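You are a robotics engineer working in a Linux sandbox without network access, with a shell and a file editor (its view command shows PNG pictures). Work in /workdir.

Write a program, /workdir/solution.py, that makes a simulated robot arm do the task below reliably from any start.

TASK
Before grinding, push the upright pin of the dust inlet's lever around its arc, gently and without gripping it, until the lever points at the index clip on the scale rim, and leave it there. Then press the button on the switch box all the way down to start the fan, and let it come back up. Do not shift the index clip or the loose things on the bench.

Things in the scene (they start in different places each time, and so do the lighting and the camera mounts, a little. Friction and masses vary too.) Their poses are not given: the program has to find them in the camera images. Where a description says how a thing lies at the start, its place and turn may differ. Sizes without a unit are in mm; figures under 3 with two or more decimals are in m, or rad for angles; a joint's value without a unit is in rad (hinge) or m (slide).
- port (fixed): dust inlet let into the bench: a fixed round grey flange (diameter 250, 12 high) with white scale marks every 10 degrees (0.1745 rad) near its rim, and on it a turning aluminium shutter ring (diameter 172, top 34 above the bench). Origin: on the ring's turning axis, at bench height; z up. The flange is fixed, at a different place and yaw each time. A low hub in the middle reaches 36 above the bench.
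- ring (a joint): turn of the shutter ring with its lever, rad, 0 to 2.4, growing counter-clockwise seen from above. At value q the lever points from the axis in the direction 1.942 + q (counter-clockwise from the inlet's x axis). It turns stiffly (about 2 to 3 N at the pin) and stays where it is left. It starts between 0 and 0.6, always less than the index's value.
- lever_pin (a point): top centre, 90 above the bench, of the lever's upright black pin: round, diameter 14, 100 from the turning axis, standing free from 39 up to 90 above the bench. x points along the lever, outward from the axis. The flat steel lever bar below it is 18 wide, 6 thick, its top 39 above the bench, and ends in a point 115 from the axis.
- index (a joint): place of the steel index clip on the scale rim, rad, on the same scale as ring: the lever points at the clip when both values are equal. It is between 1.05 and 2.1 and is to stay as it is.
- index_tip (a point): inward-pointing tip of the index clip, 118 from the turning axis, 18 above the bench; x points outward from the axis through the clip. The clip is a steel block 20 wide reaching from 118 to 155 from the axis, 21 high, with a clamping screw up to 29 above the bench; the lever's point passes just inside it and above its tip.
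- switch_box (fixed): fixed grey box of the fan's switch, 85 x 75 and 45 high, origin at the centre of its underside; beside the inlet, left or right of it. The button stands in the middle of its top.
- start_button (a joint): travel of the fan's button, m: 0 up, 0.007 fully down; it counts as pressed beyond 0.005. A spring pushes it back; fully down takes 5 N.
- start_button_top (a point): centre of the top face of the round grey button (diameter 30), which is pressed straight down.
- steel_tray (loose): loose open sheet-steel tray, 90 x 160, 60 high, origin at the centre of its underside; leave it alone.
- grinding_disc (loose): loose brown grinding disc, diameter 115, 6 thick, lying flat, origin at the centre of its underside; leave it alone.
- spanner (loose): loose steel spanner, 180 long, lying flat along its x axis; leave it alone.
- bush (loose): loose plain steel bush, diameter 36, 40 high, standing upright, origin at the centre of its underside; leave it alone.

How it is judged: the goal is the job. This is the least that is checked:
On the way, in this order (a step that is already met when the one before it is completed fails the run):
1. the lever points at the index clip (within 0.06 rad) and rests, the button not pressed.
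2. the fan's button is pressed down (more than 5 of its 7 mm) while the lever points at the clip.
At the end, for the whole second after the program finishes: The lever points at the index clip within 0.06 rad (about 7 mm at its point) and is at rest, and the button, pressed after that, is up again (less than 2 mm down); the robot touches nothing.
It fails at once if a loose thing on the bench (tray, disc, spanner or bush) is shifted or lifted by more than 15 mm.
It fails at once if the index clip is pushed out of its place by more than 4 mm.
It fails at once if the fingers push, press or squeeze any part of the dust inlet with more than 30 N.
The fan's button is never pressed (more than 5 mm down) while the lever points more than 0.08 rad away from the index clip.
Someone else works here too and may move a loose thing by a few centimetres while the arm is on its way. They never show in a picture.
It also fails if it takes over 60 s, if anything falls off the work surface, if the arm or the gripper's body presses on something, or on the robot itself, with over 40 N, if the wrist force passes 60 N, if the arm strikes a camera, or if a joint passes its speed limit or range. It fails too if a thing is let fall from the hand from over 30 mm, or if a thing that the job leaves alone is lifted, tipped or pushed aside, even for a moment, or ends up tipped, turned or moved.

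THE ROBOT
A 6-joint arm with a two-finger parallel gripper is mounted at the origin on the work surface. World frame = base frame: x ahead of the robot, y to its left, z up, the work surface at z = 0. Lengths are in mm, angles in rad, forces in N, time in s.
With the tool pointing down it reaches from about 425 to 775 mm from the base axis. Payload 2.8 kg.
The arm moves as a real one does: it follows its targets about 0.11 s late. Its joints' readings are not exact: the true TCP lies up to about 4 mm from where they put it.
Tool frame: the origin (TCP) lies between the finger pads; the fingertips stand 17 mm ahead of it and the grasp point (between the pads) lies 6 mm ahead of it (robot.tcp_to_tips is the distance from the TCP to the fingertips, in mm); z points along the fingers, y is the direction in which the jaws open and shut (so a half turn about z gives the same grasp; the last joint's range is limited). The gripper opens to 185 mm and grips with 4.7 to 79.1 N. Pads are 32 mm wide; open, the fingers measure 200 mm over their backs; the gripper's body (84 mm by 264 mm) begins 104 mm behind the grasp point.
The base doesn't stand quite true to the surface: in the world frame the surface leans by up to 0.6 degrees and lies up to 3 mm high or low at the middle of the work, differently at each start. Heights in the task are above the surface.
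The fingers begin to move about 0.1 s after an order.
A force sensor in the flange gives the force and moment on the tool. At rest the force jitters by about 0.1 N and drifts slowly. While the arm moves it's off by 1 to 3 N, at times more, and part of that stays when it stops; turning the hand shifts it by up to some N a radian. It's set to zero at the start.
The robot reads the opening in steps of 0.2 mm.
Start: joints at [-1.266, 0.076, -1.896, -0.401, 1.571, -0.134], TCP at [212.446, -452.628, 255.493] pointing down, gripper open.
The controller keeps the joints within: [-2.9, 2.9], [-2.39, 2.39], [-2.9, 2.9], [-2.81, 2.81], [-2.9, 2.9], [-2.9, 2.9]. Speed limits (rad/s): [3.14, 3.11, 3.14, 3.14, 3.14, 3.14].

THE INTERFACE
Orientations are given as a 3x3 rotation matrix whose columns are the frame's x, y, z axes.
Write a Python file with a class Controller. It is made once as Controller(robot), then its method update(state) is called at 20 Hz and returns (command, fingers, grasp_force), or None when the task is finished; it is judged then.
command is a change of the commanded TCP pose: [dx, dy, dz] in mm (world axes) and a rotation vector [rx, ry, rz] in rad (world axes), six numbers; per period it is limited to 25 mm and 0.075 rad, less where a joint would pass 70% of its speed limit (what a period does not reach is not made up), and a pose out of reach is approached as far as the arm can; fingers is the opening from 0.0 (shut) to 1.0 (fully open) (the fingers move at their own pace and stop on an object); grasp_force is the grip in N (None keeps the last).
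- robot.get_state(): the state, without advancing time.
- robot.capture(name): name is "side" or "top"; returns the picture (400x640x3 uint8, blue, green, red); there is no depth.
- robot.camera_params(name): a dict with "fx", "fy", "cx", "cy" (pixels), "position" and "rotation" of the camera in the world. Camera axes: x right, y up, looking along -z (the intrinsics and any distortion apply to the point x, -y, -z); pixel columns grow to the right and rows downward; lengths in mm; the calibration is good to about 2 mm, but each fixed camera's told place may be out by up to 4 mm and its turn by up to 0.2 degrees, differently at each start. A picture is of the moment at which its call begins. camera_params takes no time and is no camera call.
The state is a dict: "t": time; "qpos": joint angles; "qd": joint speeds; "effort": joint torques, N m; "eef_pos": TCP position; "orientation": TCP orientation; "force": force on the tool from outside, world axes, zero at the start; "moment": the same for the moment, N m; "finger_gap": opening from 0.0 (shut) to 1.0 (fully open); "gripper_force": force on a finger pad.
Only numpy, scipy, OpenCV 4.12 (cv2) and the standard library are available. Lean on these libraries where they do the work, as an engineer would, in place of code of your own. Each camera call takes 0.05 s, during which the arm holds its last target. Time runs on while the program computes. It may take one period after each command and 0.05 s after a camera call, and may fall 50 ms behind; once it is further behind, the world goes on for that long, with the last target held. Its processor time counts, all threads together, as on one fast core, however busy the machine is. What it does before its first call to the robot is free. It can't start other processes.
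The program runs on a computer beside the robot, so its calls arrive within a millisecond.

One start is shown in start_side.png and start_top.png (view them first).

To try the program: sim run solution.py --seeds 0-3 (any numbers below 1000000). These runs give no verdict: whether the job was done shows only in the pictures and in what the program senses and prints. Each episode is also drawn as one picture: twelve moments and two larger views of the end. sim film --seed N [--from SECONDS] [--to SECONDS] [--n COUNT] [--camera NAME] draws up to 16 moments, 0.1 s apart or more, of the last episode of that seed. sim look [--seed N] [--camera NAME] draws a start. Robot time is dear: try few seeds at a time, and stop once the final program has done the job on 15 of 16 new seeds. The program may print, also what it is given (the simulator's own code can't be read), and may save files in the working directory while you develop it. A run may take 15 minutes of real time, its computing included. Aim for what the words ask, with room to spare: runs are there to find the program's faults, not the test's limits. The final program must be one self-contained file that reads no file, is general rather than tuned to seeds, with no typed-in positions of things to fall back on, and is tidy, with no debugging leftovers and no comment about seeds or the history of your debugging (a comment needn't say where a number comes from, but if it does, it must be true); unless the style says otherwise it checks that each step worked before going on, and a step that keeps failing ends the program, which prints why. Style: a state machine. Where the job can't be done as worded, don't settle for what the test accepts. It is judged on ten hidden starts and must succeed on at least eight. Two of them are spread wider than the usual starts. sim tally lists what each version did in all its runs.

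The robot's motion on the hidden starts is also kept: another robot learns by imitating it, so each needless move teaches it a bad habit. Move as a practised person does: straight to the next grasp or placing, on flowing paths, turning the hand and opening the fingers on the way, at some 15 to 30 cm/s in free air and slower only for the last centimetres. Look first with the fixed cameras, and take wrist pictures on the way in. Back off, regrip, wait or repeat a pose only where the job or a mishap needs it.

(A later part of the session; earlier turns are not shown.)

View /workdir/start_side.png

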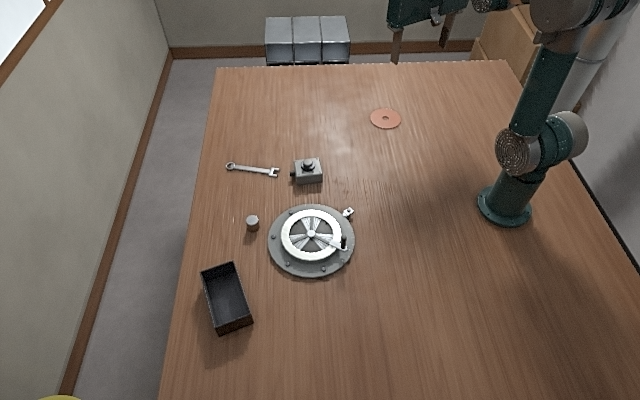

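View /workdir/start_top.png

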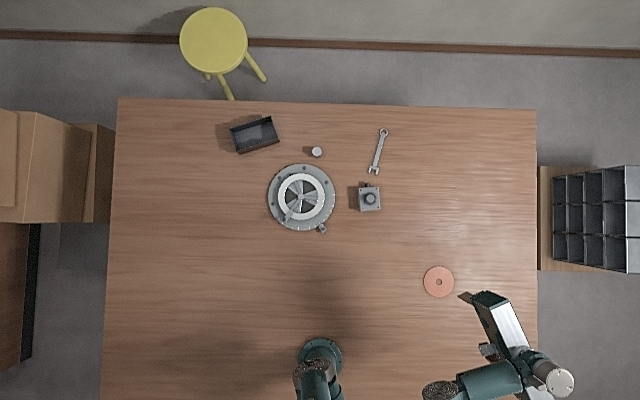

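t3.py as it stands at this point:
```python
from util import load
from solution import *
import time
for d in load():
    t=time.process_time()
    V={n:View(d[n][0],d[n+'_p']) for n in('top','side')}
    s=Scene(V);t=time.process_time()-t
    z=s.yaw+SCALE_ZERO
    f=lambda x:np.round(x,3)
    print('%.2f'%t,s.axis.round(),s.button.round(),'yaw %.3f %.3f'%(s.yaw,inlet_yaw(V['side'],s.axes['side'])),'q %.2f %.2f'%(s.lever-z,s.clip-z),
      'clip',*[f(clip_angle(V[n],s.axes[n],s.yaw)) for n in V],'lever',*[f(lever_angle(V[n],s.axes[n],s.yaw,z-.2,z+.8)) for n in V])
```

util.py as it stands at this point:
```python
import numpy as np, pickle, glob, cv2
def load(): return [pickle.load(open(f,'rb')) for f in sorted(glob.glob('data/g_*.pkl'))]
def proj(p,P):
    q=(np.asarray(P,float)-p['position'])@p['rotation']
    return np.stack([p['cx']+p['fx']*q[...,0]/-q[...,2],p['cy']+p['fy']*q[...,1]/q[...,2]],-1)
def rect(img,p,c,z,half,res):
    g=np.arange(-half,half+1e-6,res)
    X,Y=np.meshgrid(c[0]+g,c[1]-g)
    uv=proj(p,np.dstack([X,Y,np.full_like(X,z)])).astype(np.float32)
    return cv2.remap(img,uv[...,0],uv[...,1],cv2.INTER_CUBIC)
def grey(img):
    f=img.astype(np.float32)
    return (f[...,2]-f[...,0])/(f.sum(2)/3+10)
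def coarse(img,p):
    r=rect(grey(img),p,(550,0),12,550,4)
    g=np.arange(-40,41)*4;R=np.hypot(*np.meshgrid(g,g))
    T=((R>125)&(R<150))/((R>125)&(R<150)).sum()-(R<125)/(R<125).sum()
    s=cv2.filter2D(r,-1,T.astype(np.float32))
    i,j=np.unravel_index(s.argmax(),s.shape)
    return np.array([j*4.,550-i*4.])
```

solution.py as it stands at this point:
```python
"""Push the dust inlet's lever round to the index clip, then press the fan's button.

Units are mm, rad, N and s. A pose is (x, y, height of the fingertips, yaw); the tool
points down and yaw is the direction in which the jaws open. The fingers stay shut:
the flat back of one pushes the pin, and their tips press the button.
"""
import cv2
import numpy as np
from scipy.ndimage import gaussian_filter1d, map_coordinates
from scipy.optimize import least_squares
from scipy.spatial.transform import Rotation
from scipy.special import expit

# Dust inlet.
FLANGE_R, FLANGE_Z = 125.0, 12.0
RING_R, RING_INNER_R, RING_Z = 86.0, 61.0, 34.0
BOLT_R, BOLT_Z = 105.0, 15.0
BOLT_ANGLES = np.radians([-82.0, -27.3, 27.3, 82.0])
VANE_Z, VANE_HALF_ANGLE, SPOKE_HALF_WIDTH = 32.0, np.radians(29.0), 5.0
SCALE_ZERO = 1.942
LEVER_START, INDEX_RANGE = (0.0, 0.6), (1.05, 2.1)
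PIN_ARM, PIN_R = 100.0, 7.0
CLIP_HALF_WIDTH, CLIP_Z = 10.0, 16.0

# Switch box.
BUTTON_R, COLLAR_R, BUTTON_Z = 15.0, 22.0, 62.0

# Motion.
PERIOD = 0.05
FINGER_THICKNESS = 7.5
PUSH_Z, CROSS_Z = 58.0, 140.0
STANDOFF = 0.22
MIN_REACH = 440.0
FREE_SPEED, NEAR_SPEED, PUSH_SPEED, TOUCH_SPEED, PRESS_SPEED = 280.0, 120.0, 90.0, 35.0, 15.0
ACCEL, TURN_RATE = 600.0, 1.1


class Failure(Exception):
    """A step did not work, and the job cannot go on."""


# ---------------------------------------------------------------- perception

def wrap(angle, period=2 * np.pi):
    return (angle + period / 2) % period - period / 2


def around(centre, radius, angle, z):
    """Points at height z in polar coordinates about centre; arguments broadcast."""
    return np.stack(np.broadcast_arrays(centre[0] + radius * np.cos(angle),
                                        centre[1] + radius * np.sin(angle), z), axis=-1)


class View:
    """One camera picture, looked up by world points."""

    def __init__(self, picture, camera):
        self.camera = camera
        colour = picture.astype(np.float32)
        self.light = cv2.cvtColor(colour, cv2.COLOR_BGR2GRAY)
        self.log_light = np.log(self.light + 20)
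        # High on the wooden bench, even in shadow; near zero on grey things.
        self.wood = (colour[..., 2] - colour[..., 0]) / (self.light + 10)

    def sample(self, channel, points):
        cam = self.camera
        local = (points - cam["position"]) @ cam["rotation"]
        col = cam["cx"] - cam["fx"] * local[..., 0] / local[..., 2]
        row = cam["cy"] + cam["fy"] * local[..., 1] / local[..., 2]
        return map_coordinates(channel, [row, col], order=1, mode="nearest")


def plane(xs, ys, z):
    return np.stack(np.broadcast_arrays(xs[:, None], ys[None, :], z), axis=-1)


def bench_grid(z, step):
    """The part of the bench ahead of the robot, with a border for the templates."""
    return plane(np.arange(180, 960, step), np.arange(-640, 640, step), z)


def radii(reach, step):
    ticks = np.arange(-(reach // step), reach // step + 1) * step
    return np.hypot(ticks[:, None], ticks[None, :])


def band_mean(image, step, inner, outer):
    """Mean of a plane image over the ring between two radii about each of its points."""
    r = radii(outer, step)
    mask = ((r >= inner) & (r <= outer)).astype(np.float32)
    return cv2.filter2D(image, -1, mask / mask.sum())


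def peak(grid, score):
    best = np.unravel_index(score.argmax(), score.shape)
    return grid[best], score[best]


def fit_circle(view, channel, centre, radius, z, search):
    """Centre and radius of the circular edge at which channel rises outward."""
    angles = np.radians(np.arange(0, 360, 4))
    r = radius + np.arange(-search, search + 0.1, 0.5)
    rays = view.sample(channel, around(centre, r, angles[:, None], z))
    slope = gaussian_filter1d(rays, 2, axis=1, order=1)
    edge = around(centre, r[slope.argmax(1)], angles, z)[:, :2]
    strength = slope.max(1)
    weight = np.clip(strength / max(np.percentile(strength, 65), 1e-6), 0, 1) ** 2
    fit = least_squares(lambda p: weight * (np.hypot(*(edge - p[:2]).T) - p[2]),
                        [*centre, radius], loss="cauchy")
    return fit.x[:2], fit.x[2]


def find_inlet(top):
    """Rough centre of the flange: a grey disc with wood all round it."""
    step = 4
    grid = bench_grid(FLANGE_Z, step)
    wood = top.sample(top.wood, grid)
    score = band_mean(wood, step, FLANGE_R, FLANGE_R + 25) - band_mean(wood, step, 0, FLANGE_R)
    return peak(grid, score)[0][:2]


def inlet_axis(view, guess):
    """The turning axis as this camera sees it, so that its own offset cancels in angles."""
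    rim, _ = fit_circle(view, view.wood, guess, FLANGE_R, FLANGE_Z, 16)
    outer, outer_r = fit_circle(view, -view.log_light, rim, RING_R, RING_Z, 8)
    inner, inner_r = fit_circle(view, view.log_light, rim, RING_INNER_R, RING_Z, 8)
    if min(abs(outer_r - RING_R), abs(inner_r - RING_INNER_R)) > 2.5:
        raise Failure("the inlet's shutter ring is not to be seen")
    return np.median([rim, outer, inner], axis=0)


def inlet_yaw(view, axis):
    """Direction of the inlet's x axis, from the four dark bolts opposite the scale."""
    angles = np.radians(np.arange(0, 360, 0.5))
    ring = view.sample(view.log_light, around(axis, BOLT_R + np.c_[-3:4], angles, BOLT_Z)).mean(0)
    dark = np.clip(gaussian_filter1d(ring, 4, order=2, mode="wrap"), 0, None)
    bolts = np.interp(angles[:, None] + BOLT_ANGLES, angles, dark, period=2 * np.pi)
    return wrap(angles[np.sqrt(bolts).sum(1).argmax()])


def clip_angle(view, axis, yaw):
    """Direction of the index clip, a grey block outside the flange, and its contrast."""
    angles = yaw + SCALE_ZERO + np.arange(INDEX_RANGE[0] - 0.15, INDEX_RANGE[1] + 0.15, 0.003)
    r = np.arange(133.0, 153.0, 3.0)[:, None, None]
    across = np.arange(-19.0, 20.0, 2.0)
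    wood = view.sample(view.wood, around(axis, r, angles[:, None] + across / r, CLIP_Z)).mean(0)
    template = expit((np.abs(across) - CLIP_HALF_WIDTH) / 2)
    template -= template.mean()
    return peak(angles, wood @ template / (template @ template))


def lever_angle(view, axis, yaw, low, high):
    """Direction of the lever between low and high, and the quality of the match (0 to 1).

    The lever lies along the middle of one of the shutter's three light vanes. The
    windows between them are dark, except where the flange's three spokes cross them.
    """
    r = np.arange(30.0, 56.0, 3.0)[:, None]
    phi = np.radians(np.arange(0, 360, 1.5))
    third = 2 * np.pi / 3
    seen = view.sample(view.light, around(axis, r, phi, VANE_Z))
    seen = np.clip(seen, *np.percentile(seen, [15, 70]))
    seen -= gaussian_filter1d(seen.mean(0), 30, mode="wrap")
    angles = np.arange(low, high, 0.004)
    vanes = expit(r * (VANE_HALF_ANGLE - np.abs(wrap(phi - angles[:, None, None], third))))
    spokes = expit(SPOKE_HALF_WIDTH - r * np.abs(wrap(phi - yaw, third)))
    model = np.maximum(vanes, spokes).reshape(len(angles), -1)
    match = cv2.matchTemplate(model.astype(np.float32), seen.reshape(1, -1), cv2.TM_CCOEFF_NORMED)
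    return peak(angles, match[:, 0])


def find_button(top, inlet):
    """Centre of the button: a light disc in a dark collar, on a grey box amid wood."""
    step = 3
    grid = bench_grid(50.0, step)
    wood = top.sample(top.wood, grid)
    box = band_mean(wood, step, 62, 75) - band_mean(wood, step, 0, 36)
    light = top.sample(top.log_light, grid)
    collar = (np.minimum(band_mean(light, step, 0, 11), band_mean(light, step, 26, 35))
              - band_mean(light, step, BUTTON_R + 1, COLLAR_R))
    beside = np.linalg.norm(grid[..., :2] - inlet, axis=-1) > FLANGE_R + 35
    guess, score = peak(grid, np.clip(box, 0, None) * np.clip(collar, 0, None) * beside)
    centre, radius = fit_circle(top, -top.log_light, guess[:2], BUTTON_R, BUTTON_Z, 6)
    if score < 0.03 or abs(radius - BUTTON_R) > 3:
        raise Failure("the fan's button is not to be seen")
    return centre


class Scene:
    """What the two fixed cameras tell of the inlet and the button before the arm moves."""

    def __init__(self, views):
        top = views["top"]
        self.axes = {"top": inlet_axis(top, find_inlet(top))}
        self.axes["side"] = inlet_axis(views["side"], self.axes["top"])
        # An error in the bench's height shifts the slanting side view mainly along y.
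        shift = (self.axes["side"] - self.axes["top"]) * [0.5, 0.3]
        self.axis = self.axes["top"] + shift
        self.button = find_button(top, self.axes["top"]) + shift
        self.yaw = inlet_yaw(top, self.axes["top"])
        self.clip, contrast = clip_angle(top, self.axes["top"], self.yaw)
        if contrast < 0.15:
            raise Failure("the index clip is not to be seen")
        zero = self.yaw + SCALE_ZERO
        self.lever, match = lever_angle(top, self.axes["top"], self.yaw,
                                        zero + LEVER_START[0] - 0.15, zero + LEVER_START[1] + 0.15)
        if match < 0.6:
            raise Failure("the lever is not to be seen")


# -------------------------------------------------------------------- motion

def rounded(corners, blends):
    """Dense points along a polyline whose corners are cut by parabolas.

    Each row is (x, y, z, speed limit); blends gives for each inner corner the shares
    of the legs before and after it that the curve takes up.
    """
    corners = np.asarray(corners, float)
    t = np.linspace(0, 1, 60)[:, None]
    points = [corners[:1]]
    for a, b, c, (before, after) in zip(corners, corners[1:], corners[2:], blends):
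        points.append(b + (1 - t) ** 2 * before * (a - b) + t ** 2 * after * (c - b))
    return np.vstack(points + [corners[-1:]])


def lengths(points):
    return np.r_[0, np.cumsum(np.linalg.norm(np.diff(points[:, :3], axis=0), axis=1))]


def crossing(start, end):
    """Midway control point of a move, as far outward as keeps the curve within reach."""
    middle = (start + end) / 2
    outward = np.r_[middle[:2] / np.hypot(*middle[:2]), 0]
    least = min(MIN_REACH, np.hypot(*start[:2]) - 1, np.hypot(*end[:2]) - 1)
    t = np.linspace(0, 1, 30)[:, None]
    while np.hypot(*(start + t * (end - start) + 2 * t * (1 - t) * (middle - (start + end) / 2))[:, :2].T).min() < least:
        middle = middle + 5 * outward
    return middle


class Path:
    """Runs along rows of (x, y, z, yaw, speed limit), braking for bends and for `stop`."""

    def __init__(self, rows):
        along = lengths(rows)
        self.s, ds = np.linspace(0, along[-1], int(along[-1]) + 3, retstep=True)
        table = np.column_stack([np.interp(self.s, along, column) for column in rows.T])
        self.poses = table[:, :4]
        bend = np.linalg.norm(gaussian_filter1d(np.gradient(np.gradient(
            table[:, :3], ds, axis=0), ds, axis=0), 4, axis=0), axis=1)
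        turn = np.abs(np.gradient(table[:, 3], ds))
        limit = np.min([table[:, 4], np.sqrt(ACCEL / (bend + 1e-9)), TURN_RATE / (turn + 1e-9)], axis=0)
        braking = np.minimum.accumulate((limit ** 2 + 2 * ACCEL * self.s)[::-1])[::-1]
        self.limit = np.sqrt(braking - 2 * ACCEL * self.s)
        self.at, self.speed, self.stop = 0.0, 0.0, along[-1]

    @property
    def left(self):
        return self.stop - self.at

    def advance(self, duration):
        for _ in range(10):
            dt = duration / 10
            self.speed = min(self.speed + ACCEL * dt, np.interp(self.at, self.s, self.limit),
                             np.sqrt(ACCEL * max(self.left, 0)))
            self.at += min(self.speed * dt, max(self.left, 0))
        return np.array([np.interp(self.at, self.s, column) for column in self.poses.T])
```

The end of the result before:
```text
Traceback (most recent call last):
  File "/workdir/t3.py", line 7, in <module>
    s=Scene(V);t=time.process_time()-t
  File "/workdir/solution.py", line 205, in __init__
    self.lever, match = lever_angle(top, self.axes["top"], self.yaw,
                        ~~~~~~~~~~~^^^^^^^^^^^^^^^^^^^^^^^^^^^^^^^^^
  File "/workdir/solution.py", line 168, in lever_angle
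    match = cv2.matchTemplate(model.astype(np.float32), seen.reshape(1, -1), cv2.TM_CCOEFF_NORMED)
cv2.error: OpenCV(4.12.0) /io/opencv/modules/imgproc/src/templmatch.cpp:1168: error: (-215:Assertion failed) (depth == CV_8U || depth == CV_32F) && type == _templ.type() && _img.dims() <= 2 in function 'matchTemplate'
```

```bash
cd /workdir; python3 - <<'E'
s=open('solution.py').read()
s=s.replace('''    match = cv2.matchTemplate(model.astype(np.float32), seen.reshape(1, -1), cv2.TM_CCOEFF_NORMED)
    return peak(angles, match[:, 0])''','''    return peak(angles, 1 - cdist(model, seen.reshape(1, -1), "correlation")[:, 0])''')
s=s.replace("from scipy.spatial.transform","from scipy.spatial.distance import cdist\nfrom scipy.spatial.transform")
open('solution.py','w').write(s)
E
python3 t3.py
```

```text
0.08 [550. 236.] [ 615. -122.] yaw -0.593 -0.585 q 0.25 2.11 clip [3.455 0.371] [3.47  0.428] lever [1.597 0.917] [1.601 0.859]
0.07 [ 600. -133.] [433. 208.] yaw 0.515 0.524 q 0.48 1.65 clip [4.104 0.306] [4.089 0.288] lever [2.937 0.894] [2.957 0.867]
0.07 [543. 168.] [ 640. -106.] yaw -0.506 -0.489 q 0.62 1.56 clip [2.993 0.331] [3.011 0.403] lever [2.056 0.958] [2.068 0.946]
0.07 [ 594. -230.] [562. 170.] yaw -0.271 -0.271 q 0.59 1.30 clip [2.97  0.251] [2.946 0.183] lever [2.259 0.933] [2.255 0.866]
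0.07 [566. 161.] [ 655. -151.] yaw -0.524 -0.497 q 0.31 1.59 clip [3.008 0.322] [3.035 0.321] lever [1.73  0.931] [1.746 0.856]
0.07 [ 628. -237.] [475. 195.] yaw 0.096 1.065 q 0.35 1.55 clip [3.583 0.33 ] [3.628 0.175] lever [2.394 0.9  ] [2.406 0.532]
0.07 [ 581. -203.] [432. 269.] yaw -0.340 -0.314 q 0.32 1.55 clip [3.153 0.279] [3.18  0.117] lever [1.926 0.908] [1.918 0.694]
0.07 [527. 249.] [455. -61.] yaw 0.340 0.349 q 0.11 1.46 clip [3.746 0.339] [3.761 0.32 ] lever [2.394 0.87 ] [2.398 0.848]
0.07 [493. 241.] [ 559. -142.] yaw -0.157 -0.157 q 0.33 1.16 clip [2.949 0.298] [2.958 0.441] lever [2.121 0.915] [2.133 0.861]
0.07 [ 630. -195.] [479. 258.] yaw 0.314 0.332 q 0.63 1.82 clip [4.074 0.279] [4.092 0.215] lever [2.88  0.968] [2.912 0.896]
0.07 [426. 253.] [442. -85.] yaw -0.567 -0.559 q 0.37 1.29 clip [2.668 0.341] [2.686 0.333] lever [1.739 0.915] [1.735 0.866]
0.07 [649. 203.] [ 488. -274.] yaw -0.428 -0.401 q 0.20 1.34 clip [2.855 0.299] [2.882 0.305] lever [1.71  0.916] [1.718 0.822]
```

```bash
cd /workdir; sed -i 's/CLIP_Z = 10.0, 16.0/CLIP_Z = 10.0, 18.0/; s/BOLT_Z = 105.0, 15.0/BOLT_Z = 105.0, 13.0/' solution.py; cat > t4.py <<'E'
from util import load
from solution import *
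def pin(v,c,a0):
    a=a0+np.arange(-.2,.2,.002);z=np.arange(44,84,4.)[:,None,None]
    P=around(c,100,a[:,None],z)
    d=v.camera['position'][:2]-around(c,100,a0,0)[:2];n=np.array([-d[1],d[0],0])/np.hypot(*d)
    off=np.arange(-11,11.1,1)
    L=v.sample(v.log_light,P+off[:,None]*n).mean(0)
    T=expit(abs(off)-7);T-=T.mean()
    return a[(L@T).argmax()]
def screw(v,c,a0,z):
    g=np.arange(-25,25.1,.5);p=around(c,141,a0,0);G=plane(p[0]+g,p[1]+g,z);L=v.sample(v.log_light,G)
    s=band_mean(L,.5,6,9)-band_mean(L,.5,0,4.5);s[radii(25,.5)>8]=-1
    q,sc=peak(G,s);q=q[:2]-c
    return wrap(np.arctan2(q[1],q[0])-a0),np.hypot(*q),sc
ims=[]
for d in load():
    V={n:View(d[n][0],d[n+'_p']) for n in('top','side')}
    s=Scene(V);z=s.yaw+SCALE_ZERO;f=lambda x:np.round(x,3)
    pn=pin(V['side'],s.axes['side'],s.lever)
    print('q %.2f'%(s.lever-z),'vane-pin',*[f(lever_angle(V[n],s.axes[n],s.yaw,z-.2,z+.8)[0]-pn) for n in V],' side clip',f(clip_angle(V['side'],s.axes['side'],s.yaw)[0]-s.clip),'screw',*[f(screw(V[n],s.axes[n],s.clip,26)) for n in V])
    row=[]
    for n in V:
        u=np.array([np.cos(s.clip),np.sin(s.clip),0]);t=np.array([-u[1],u[0],0])
        P=np.r_[s.axes[n],21]+np.arange(105,170,.25)[:,None,None]*u+np.arange(-25,25.1,.25)[None,:,None]*t
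        im=np.dstack([V[n].sample(np.mean(d[n],0)[...,k],P) for k in range(3)]);im[::6,100]=(0,0,255);row.append(im)
    ims.append(np.hstack(row))
cv2.imwrite('c.png',np.vstack([np.hstack(ims[i*4:i*4+4]) for i in range(3)]).astype(np.uint8))
E
python3 t4.py
```

View /workdir/c.png

```text
q 0.25 vane-pin 0.004 0.008  side clip 0.009 screw [9.00000e-03 1.43524e+02 5.73000e-01] [-9.00000e-03  1.41649e+02  6.48000e-01]
q 0.48 vane-pin 0.072 0.092  side clip -0.015 screw [-6.00000e-03  1.41576e+02  1.61000e-01] [-9.00000e-03  1.40065e+02  5.78000e-01]
q 0.61 vane-pin 0.052 0.06  side clip 0.009 screw [ -0.    144.041   0.593] [-1.30000e-02  1.41798e+02  8.02000e-01]
q 0.59 vane-pin 0.062 0.058  side clip -0.039 screw [1.00000e-03 1.41985e+02 5.46000e-01] [-6.00000e-03  1.42158e+02  1.05300e+00]
q 0.31 vane-pin -0.006 0.01  side clip 0.015 screw [-6.00000e-03  1.42619e+02  4.64000e-01] [-1.30000e-02  1.42758e+02  5.18000e-01]
q 0.35 vane-pin -0.012 -0.0  side clip 0.033 screw [-3.00000e-03  1.41906e+02  4.96000e-01] [-1.80000e-02  1.40413e+02  2.97000e-01]
q 0.32 vane-pin 0.004 -0.004  side clip 0.018 screw [3.00000e-03 1.42505e+02 4.89000e-01] [-2.50000e-02  1.42015e+02  5.12000e-01]
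q 0.11 vane-pin 0.01 0.014  side clip 0.006 screw [-5.00000e-03  1.42929e+02  7.87000e-01] [-1.00000e-03  1.42107e+02  6.30000e-01]
q 0.33 vane-pin -0.004 0.008  side clip 0.0 screw [ -0.    143.549   0.598] [-8.00000e-03  1.43251e+02  6.25000e-01]
q 0.63 vane-pin 0.102 0.134  side clip 0.012 screw [-4.000e-03  1.427e+02  6.550e-01] [-6.00000e-03  1.39801e+02  4.71000e-01]
q 0.37 vane-pin 0.008 0.004  side clip 0.006 screw [-1.00000e-03  1.42791e+02  4.56000e-01] [-1.30000e-02  1.41918e+02  4.61000e-01]
q 0.19 vane-pin -0.002 0.006  side clip 0.018 screw [2.00000e-03 1.44021e+02 3.89000e-01] [-1.00000e-02  1.43007e+02  5.08000e-01]
```

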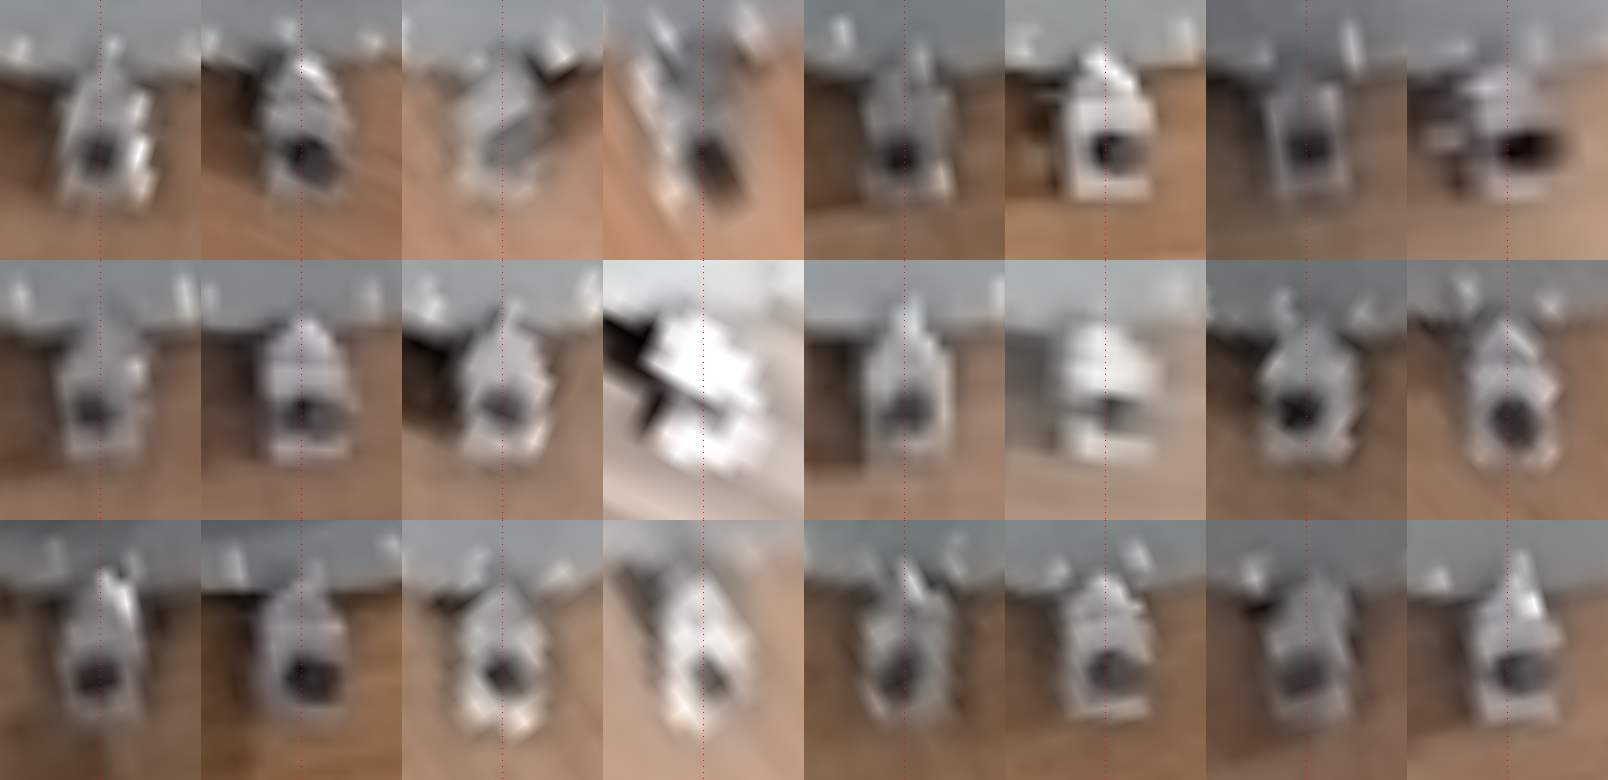

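```bash
cd /workdir; cat > dev1.py <<'E'
import sys,pickle,time
exec(open('/workdir/solution.py').read().split("\nclass Controller")[0])
def rot(yaw):
    y=np.array([np.cos(yaw),np.sin(yaw),0]);z=np.array([0,0,-1.]);return np.column_stack([np.cross(y,z),y,z])
class Controller:
    def __init__(s,r):
        s.r=r;s.g=s.run();s.log=[];s.pics=[]
    def update(s,st):
        s.st=st;s.log.append(st)
        try: return next(s.g)
        except StopIteration:
            pickle.dump(dict(log=s.log,pics=s.pics,sc=s.sc.__dict__,cams=s.cams),open('data/p_%d.pkl'%time.time_ns(),'wb'))
    def go(s,p):
        d=p-s.pose;s.pose=p
        return [*d[:3],0,0,d[3]],0.,20.
    def snap(s):
        for n in s.cams: s.pics.append((n,s.r.get_state(),s.r.capture(n)))
    def run(s):
        s.cams={n:s.r.camera_params(n) for n in('top','side')}
        s.snap()
        sc=s.sc=Scene({n:View(im,s.cams[n]) for n,_,im in s.pics})
        st=s.st;R=st['orientation'];s.pose=np.r_[st['eef_pos']-[0,0,17],np.arctan2(R[1,1],R[0,1])]
        def at(a,z): return around(sc.axis,100,a,z)+14.5*np.stack([np.sin(a),-np.cos(a),0*a],-1)
        a0=sc.lever-STANDOFF-.05
        y0=s.pose[3]+wrap(a0+np.pi/2-s.pose[3]-.5,np.pi)+.5
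        up=at(a0,CROSS_Z)
        pts=rounded([[*s.pose[:3],280],[*crossing(s.pose[:3],up),280],[*up,200],[*at(a0,PUSH_Z),60]],[(1,.7),(.3,.6)])
        L=lengths(pts);rows=np.column_stack([pts[:,:3],s.pose[3]+(y0-s.pose[3])*L/L[-1],pts[:,3]])
        p=Path(rows)
        while p.left>.01: yield s.go(p.advance(.05))
        a=np.linspace(a0,sc.clip,100)
        p=Path(np.column_stack([at(a,PUSH_Z),y0+a-a0,0*a+45]));k=0
        while p.left>.01:
            yield s.go(p.advance(.05));k+=1
            if k%4==0:s.snap()
        for _ in range(6): yield s.go(s.pose)
        s.snap()
        b=sc.button
        pts=rounded([[*s.pose[:3],40],[*at(sc.clip-.08,PUSH_Z+5),100],[*at(sc.clip-.08,CROSS_Z),200],[*b,CROSS_Z,200],[*b,72,30]],[(.5,.1),(.5,.3),(.3,.6)])
        p=Path(np.column_stack([pts[:,:3],0*pts[:,0]+s.pose[3],pts[:,3]]));k=0
        while p.left>.01:
            yield s.go(p.advance(.05));k+=1
            if k%10==0:s.snap()
        for _ in range(4): yield s.go(s.pose-[0,0,.5,0])
        f0=s.st['force'][2]
        while s.st['force'][2]-f0<9 and s.pose[2]>45:
            yield s.go(s.pose-[0,0,.5,0]);print('%.2f %.1f %.1f %.2f'%(s.st['t'],s.pose[2],s.st['eef_pos'][2]-17,s.st['force'][2]-f0))
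        for _ in range(12):
            yield s.go(s.pose+[0,0,2.5,0]);print('%.2f %.1f %.1f %.2f'%(s.st['t'],s.pose[2],s.st['eef_pos'][2]-17,s.st['force'][2]-f0))
        s.snap()
E
sim run dev1.py --seeds 0-0; ls pics
```

```text
seed 0: ran (19.56 s, 0.06 s of it while the program computed)
  peaks (forces smoothed over 0.04 s; joint_speed as a share of its limit): {'wrist_N': 24.55, 'joint_speed': 0.26}
  printed:
    16.40 69.5 71.6 -0.27
    16.45 69.0 71.2 -0.51
    16.50 68.5 70.6 -0.65
    16.55 68.0 70.1 -0.43
    16.60 67.5 69.5 -0.21
    16.65 67.0 69.0 -0.49
    16.70 66.5 68.4 -0.70
    16.75 66.0 67.9 0.72
    16.80 65.5 67.5 1.05
    16.85 65.0 67.0 1.49
    16.90 64.5 66.5 1.67
    16.95 64.0 66.0 1.64
    17.00 63.5 65.5 2.19
    17.05 63.0 65.0 2.72
    17.10 62.5 64.5 3.08
    17.15 62.0 64.0 3.11
    17.20 61.5 63.5 3.17
    17.25 61.0 63.0 3.40
    17.30 60.5 62.5 3.48
    17.35 60.0 62.0 3.47
    17.40 59.5 61.5 4.15
    17.45 59.0 61.0 4.50
    17.50 58.5 60.8 16.21
    17.55 61.0 60.7 19.25
    17.60 63.5 60.7 19.22
    17.65 66.0 60.9 9.66
    17.70 68.5 61.6 3.84
    17.75 71.0 62.7 2.49
    17.80 73.5 64.4 2.15
    17.85 76.0 66.9 -0.23
    17.90 78.5 69.7 -1.59
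    17.95 81.0 72.7 -0.29
    18.00 83.5 76.0 -0.76
    18.05 86.0 79.3 -0.42
    18.10 88.5 82.5 -0.84
seed 0 drawn, picture: /workdir/pics/film_13_0.png
1 run
film_13_0.png
```

View /workdir/pics/film_13_0.png

```bash
cd /workdir; cat > t5.py <<'E'
import sys
from util import *
from solution import *
d=pickle.load(open(sorted(glob.glob('data/p_*'))[int(sys.argv[1])],'rb'));sc=d['sc']
for s in d['log'][::4]: print('%.2f'%s['t'],s['eef_pos'].round(1),s['force'].round(1),'%.3f'%s['finger_gap'],s['qpos'].round(2))
t=[rect(im,d['cams'][n],sc['axes'][n],34,165,1.5) for n,st,im in d['pics']]
while len(t)%8:t.append(0*t[0])
cv2.imwrite('m.png',np.vstack([np.hstack(t[i:i+8]) for i in range(0,len(t),8)]))
E
python3 t5.py 0
```

View /workdir/m.png

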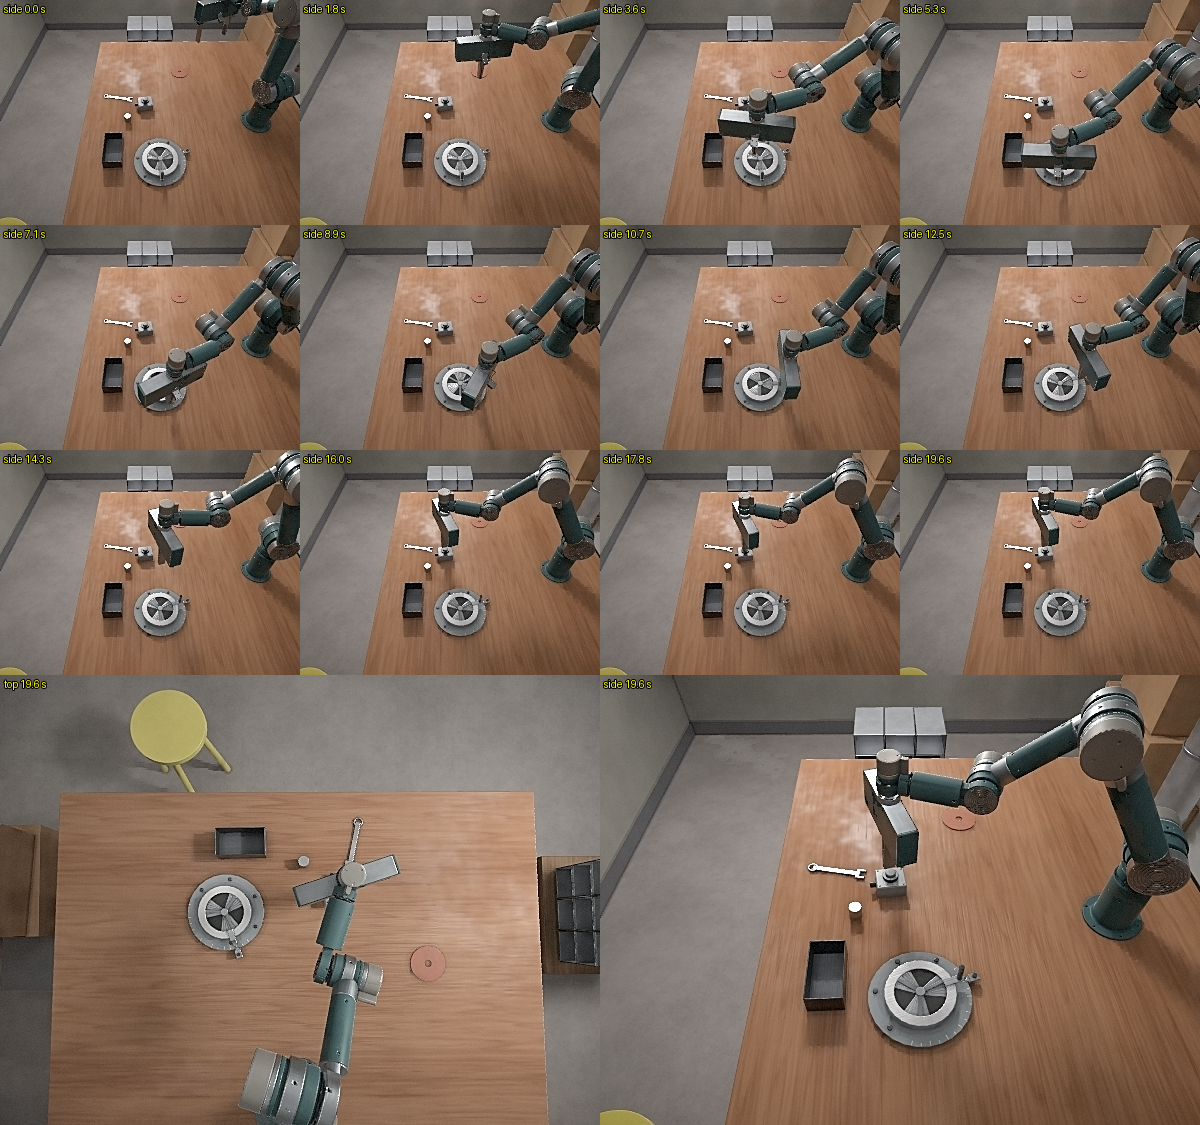

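```text
0.00 [ 212.3 -452.2  254.7] [0. 0. 0.] 1.000 [-1.27  0.08 -1.9  -0.4   1.57 -0.13]
0.30 [ 213.9 -450.8  255.4] [-1.5 -1.5  0.7] 0.937 [-1.26  0.07 -1.9  -0.4   1.57 -0.13]
0.50 [ 229.2 -432.5  252.9] [-0.7 -0.9  0.3] 0.738 [-1.22  0.05 -1.93 -0.41  1.57 -0.07]
0.70 [ 258.9 -396.8  248.4] [-1.1 -0.6 -0. ] 0.535 [-1.13  0.01 -1.99 -0.43  1.57  0.05]
0.90 [ 293.4 -353.3  242.9] [ 0.  -0.9 -0.4] 0.331 [-1.02 -0.02 -2.05 -0.45  1.57  0.2 ]
1.10 [ 326.8 -309.1  237.1] [ 1.1 -0.4 -0.6] 0.127 [-0.91 -0.04 -2.09 -0.48  1.57  0.36]
1.30 [ 359.  -264.4  231.7] [ 0.1 -0.8 -0.7] 0.004 [-0.79 -0.04 -2.11 -0.5   1.57  0.52]
1.50 [ 389.9 -219.3  228.1] [ 2.   0.7 -0.1] 0.002 [-0.66 -0.03 -2.12 -0.53  1.57  0.68]
1.70 [ 418.1 -173.   221. ] [ 2.2 -1.1  0. ] 0.002 [-0.54 -0.01 -2.13 -0.55  1.57  0.85]
1.90 [ 443.4 -126.1  212.8] [ 3.2 -1.4 -0. ] 0.002 [-0.42  0.03 -2.11 -0.57  1.57  1.  ]
2.10 [468.7 -80.  207.2] [ 2.5 -1.3  0.7] 0.002 [-0.31  0.08 -2.09 -0.59  1.57  1.15]
2.30 [491.6 -33.7 201.4] [ 3.  -0.1  0.7] 0.002 [-0.2   0.14 -2.05 -0.61  1.57  1.3 ]
2.50 [512.2  12.7 195.7] [ 3.  -1.7 -0.4] 0.002 [-0.11  0.2  -2.   -0.62  1.57  1.43]
2.70 [530.1  59.  190. ] [ 3.7 -0.9 -1.3] 0.002 [-0.01  0.26 -1.94 -0.62  1.57  1.56]
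2.90 [546.1 105.1 185.2] [ 4.9 -2.9  0.3] 0.002 [ 0.07  0.32 -1.87 -0.62  1.57  1.68]
3.10 [558.9 150.8 180.4] [ 5.4 -1.   0.6] 0.002 [ 0.15  0.38 -1.8  -0.62  1.57  1.79]
3.30 [567.7 195.6 175.1] [ 4.8 -3.  -0.7] 0.002 [ 0.22  0.44 -1.73 -0.6   1.57  1.9 ]
3.50 [574.4 238.9 169.1] [ 5.7 -1.9 -0.7] 0.002 [ 0.29  0.5  -1.66 -0.59  1.57  2.  ]
3.70 [580.3 278.7 159.1] [ 5.1 -3.1  0.6] 0.002 [ 0.34  0.56 -1.58 -0.58  1.57  2.08]
3.90 [583.6 310.8 141.3] [ 5.5 -3.1 -0.9] 0.002 [ 0.39  0.63 -1.53 -0.58  1.57  2.15]
4.10 [586.6 327.5 117.3] [ 5.2 -3.3 -0.6] 0.002 [ 0.41  0.69 -1.51 -0.63  1.57  2.2 ]
4.30 [589.6 329.8  96.5] [ 6.  -3.3  0. ] 0.002 [ 0.41  0.73 -1.52 -0.69  1.57  2.21]
4.50 [588.4 329.3  80. ] [ 5.9 -3.4 -0.3] 0.002 [ 0.41  0.76 -1.54 -0.73  1.57  2.23]
4.70 [587.7 329.5  75.6] [ 5.8 -3.6  1.1] 0.002 [ 0.41  0.77 -1.54 -0.74  1.57  2.22]
5.00 [579.2 332.5  74.3] [ 5.7 -3.   0.1] 0.002 [ 0.42  0.76 -1.57 -0.75  1.57  2.14]
5.30 [570.8 334.9  75.4] [ 5.7 -2.  -0.7] 0.002 [ 0.43  0.75 -1.6  -0.77  1.57  2.06]
5.60 [562.  336.4  75.7] [ 3.7 -1.5  0.2] 0.002 [ 0.44  0.73 -1.63 -0.79  1.57  1.98]
5.90 [553.2 337.1  75.9] [ 6.   0.3 -1.3] 0.002 [ 0.44  0.72 -1.66 -0.8   1.57  1.9 ]
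6.20 [544.1 337.1  76. ] [ 5.3  2.3 -0.9] 0.002 [ 0.45  0.7  -1.69 -0.82  1.57  1.81]
6.50 [535.2 336.2  76.1] [ 3.1  3.3 -0.5] 0.002 [ 0.45  0.69 -1.72 -0.84  1.57  1.73]
6.80 [526.4 334.5  76.2] [2.1 3.9 0.4] 0.002 [ 0.46  0.67 -1.76 -0.86  1.57  1.64]
7.10 [517.8 331.9  76.1] [1.5 4.9 1.5] 0.002 [ 0.46  0.66 -1.79 -0.88  1.57  1.56]
7.40 [509.3 328.6  76. ] [0.3 4.4 1.8] 0.002 [ 0.46  0.64 -1.83 -0.9   1.57  1.47]
7.70 [501.1 324.6  75.9] [-1.   4.8  0.5] 0.002 [ 0.46  0.62 -1.87 -0.92  1.57  1.38]
8.00 [493.1 320.5  75.9] [0.2 0.5 0.8] 0.002 [ 0.46  0.61 -1.9  -0.94  1.57  1.29]
8.30 [485.1 315.9  75.6] [-2.9  4.   0.4] 0.002 [ 0.46  0.59 -1.94 -0.96  1.57  1.2 ]
8.60 [478.6 309.6  75.7] [-4.6  3.7 -0.2] 0.002 [ 0.46  0.58 -1.97 -0.98  1.57  1.1 ]
8.90 [472.9 302.5  75.7] [-6.4  3.5 -0.4] 0.002 [ 0.45  0.56 -2.   -1.    1.57  1.01]
9.20 [467.5 295.1  75.7] [-7.2  2.9 -0.1] 0.002 [ 0.44  0.55 -2.04 -1.01  1.57  0.91]
9.50 [462.8 287.4  75.7] [-8.8  3.2 -0.2] 0.002 [ 0.43  0.54 -2.07 -1.03  1.57  0.81]
9.80 [458.6 279.3  75.7] [-9.5  2.7  0.3] 0.002 [ 0.42  0.52 -2.1  -1.05  1.57  0.72]
10.10 [455.1 271.   75.7] [-10.2   1.9   0.7] 0.002 [ 0.41  0.51 -2.12 -1.06  1.57  0.61]
10.40 [452.4 262.4  75.7] [-12.    1.6   0.3] 0.002 [ 0.4   0.5  -2.15 -1.08  1.57  0.51]
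10.70 [450.4 253.6  75.6] [-11.6  -0.2   1. ] 0.002 [ 0.38  0.49 -2.17 -1.09  1.57  0.41]
11.00 [449.2 244.6  75.6] [-12.9  -1.   -0.9] 0.002 [ 0.37  0.48 -2.19 -1.1   1.57  0.3 ]
11.30 [448.8 235.6  75.6] [-14.7  -2.5   0.3] 0.002 [ 0.35  0.48 -2.2  -1.11  1.57  0.2 ]
11.60 [449.3 226.6  75.6] [-15.3  -3.2   0.1] 0.002 [ 0.33  0.47 -2.22 -1.12  1.57  0.09]
11.90 [450.2 219.3  75.6] [-13.8  -4.9  -1.2] 0.002 [ 0.32  0.47 -2.23 -1.12  1.57  0.01]
12.10 [450.2 218.7  75.6] [-14.4  -4.9  -2. ] 0.002 [ 0.32  0.47 -2.23 -1.12  1.57  0.  ]
12.40 [450.6 218.8  76.4] [-13.   -5.1  -2.4] 0.002 [ 0.32  0.47 -2.23 -1.12  1.57  0.  ]
12.60 [448.7 223.5  86.6] [-10.9  -5.5  -0.4] 0.002 [ 0.33  0.43 -2.21 -1.07  1.57  0.01]
12.90 [451.1 225.2 121.6] [-11.1  -6.4   1.1] 0.002 [ 0.33  0.34 -2.17 -0.95  1.57  0.02]
13.10 [451.3 219.7 134.8] [-12.   -4.5  -1.1] 0.002 [ 0.32  0.3  -2.14 -0.87  1.57  0.  ]
13.30 [465.1 193.1 150.5] [-11.   -6.5  -0.8] 0.002 [ 0.26  0.27 -2.12 -0.82  1.57 -0.06]
13.60 [482.2 156.3 156.4] [-12.6  -5.2  -1.5] 0.002 [ 0.18  0.26 -2.09 -0.78  1.57 -0.14]
13.80 [499.8 121.6 160.3] [-12.4  -7.9   1. ] 0.002 [ 0.11  0.27 -2.07 -0.77  1.57 -0.21]
14.10 [521.6  75.4 159.8] [-12.1  -5.7   1.2] 0.002 [ 0.02  0.3  -2.03 -0.76  1.57 -0.3 ]
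14.30 [533.9  49.  158.6] [-11.7  -5.7   0.1] 0.002 [-0.03  0.32 -1.99 -0.74  1.57 -0.35]
14.50 [551.2  12.6 158.4] [-11.5  -5.3   0.6] 0.002 [-0.1   0.36 -1.94 -0.73  1.57 -0.42]
14.80 [568.3 -24.7 157.7] [-12.7  -5.5   0.3] 0.002 [-0.16  0.4  -1.87 -0.7   1.57 -0.48]
15.00 [585.5 -59.2 156.1] [-12.3  -7.1  -0.8] 0.002 [-0.21  0.44 -1.81 -0.68  1.57 -0.53]
15.30 [ 604.5 -100.9  145. ] [-11.5  -6.9  -0.6] 0.002 [-0.27  0.52 -1.72 -0.67  1.57 -0.59]
15.50 [ 612.  -116.1  132.7] [-10.8  -7.9   1.2] 0.002 [-0.29  0.56 -1.7  -0.69  1.57 -0.61]
15.70 [ 616.9 -122.9  113.3] [-11.2  -6.6   0.6] 0.002 [-0.3   0.61 -1.7  -0.74  1.57 -0.62]
16.00 [ 615.8 -122.5   99.3] [-11.5  -6.4   1.1] 0.002 [-0.3   0.63 -1.72 -0.79  1.57 -0.62]
16.20 [ 614.7 -122.2   90.7] [-11.5  -7.2  -0.9] 0.002 [-0.3   0.65 -1.73 -0.81  1.57 -0.62]
16.40 [ 615.  -122.3   88.6] [-12.4  -7.    0.2] 0.002 [-0.3   0.65 -1.73 -0.82  1.57 -0.62]
16.60 [ 615.  -122.2   86.5] [-11.6  -6.7   0.3] 0.002 [-0.3   0.66 -1.74 -0.82  1.57 -0.62]
16.80 [ 615.  -122.1   84.5] [-12.5  -6.1   1.5] 0.002 [-0.3   0.66 -1.74 -0.83  1.57 -0.62]
17.00 [ 615.  -122.1   82.5] [-13.2  -6.5   2.7] 0.002 [-0.3   0.66 -1.74 -0.83  1.57 -0.62]
17.20 [ 615.  -122.1   80.5] [-13.7  -6.    3.6] 0.002 [-0.3   0.67 -1.74 -0.84  1.57 -0.62]
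17.40 [ 615.  -122.1   78.5] [-14.9  -5.9   4.6] 0.002 [-0.3   0.67 -1.74 -0.84  1.57 -0.62]
17.60 [ 615.1 -122.2   77.7] [-26.2  -3.5  19.7] 0.002 [-0.3   0.67 -1.74 -0.85  1.57 -0.62]
17.80 [ 613.2 -121.6   81.4] [-9.  -7.1  2.6] 0.002 [-0.3   0.66 -1.74 -0.83  1.57 -0.62]
18.00 [ 613.2 -121.6   93. ] [-12.   -5.8  -0.3] 0.002 [-0.3   0.64 -1.73 -0.79  1.57 -0.62]
```

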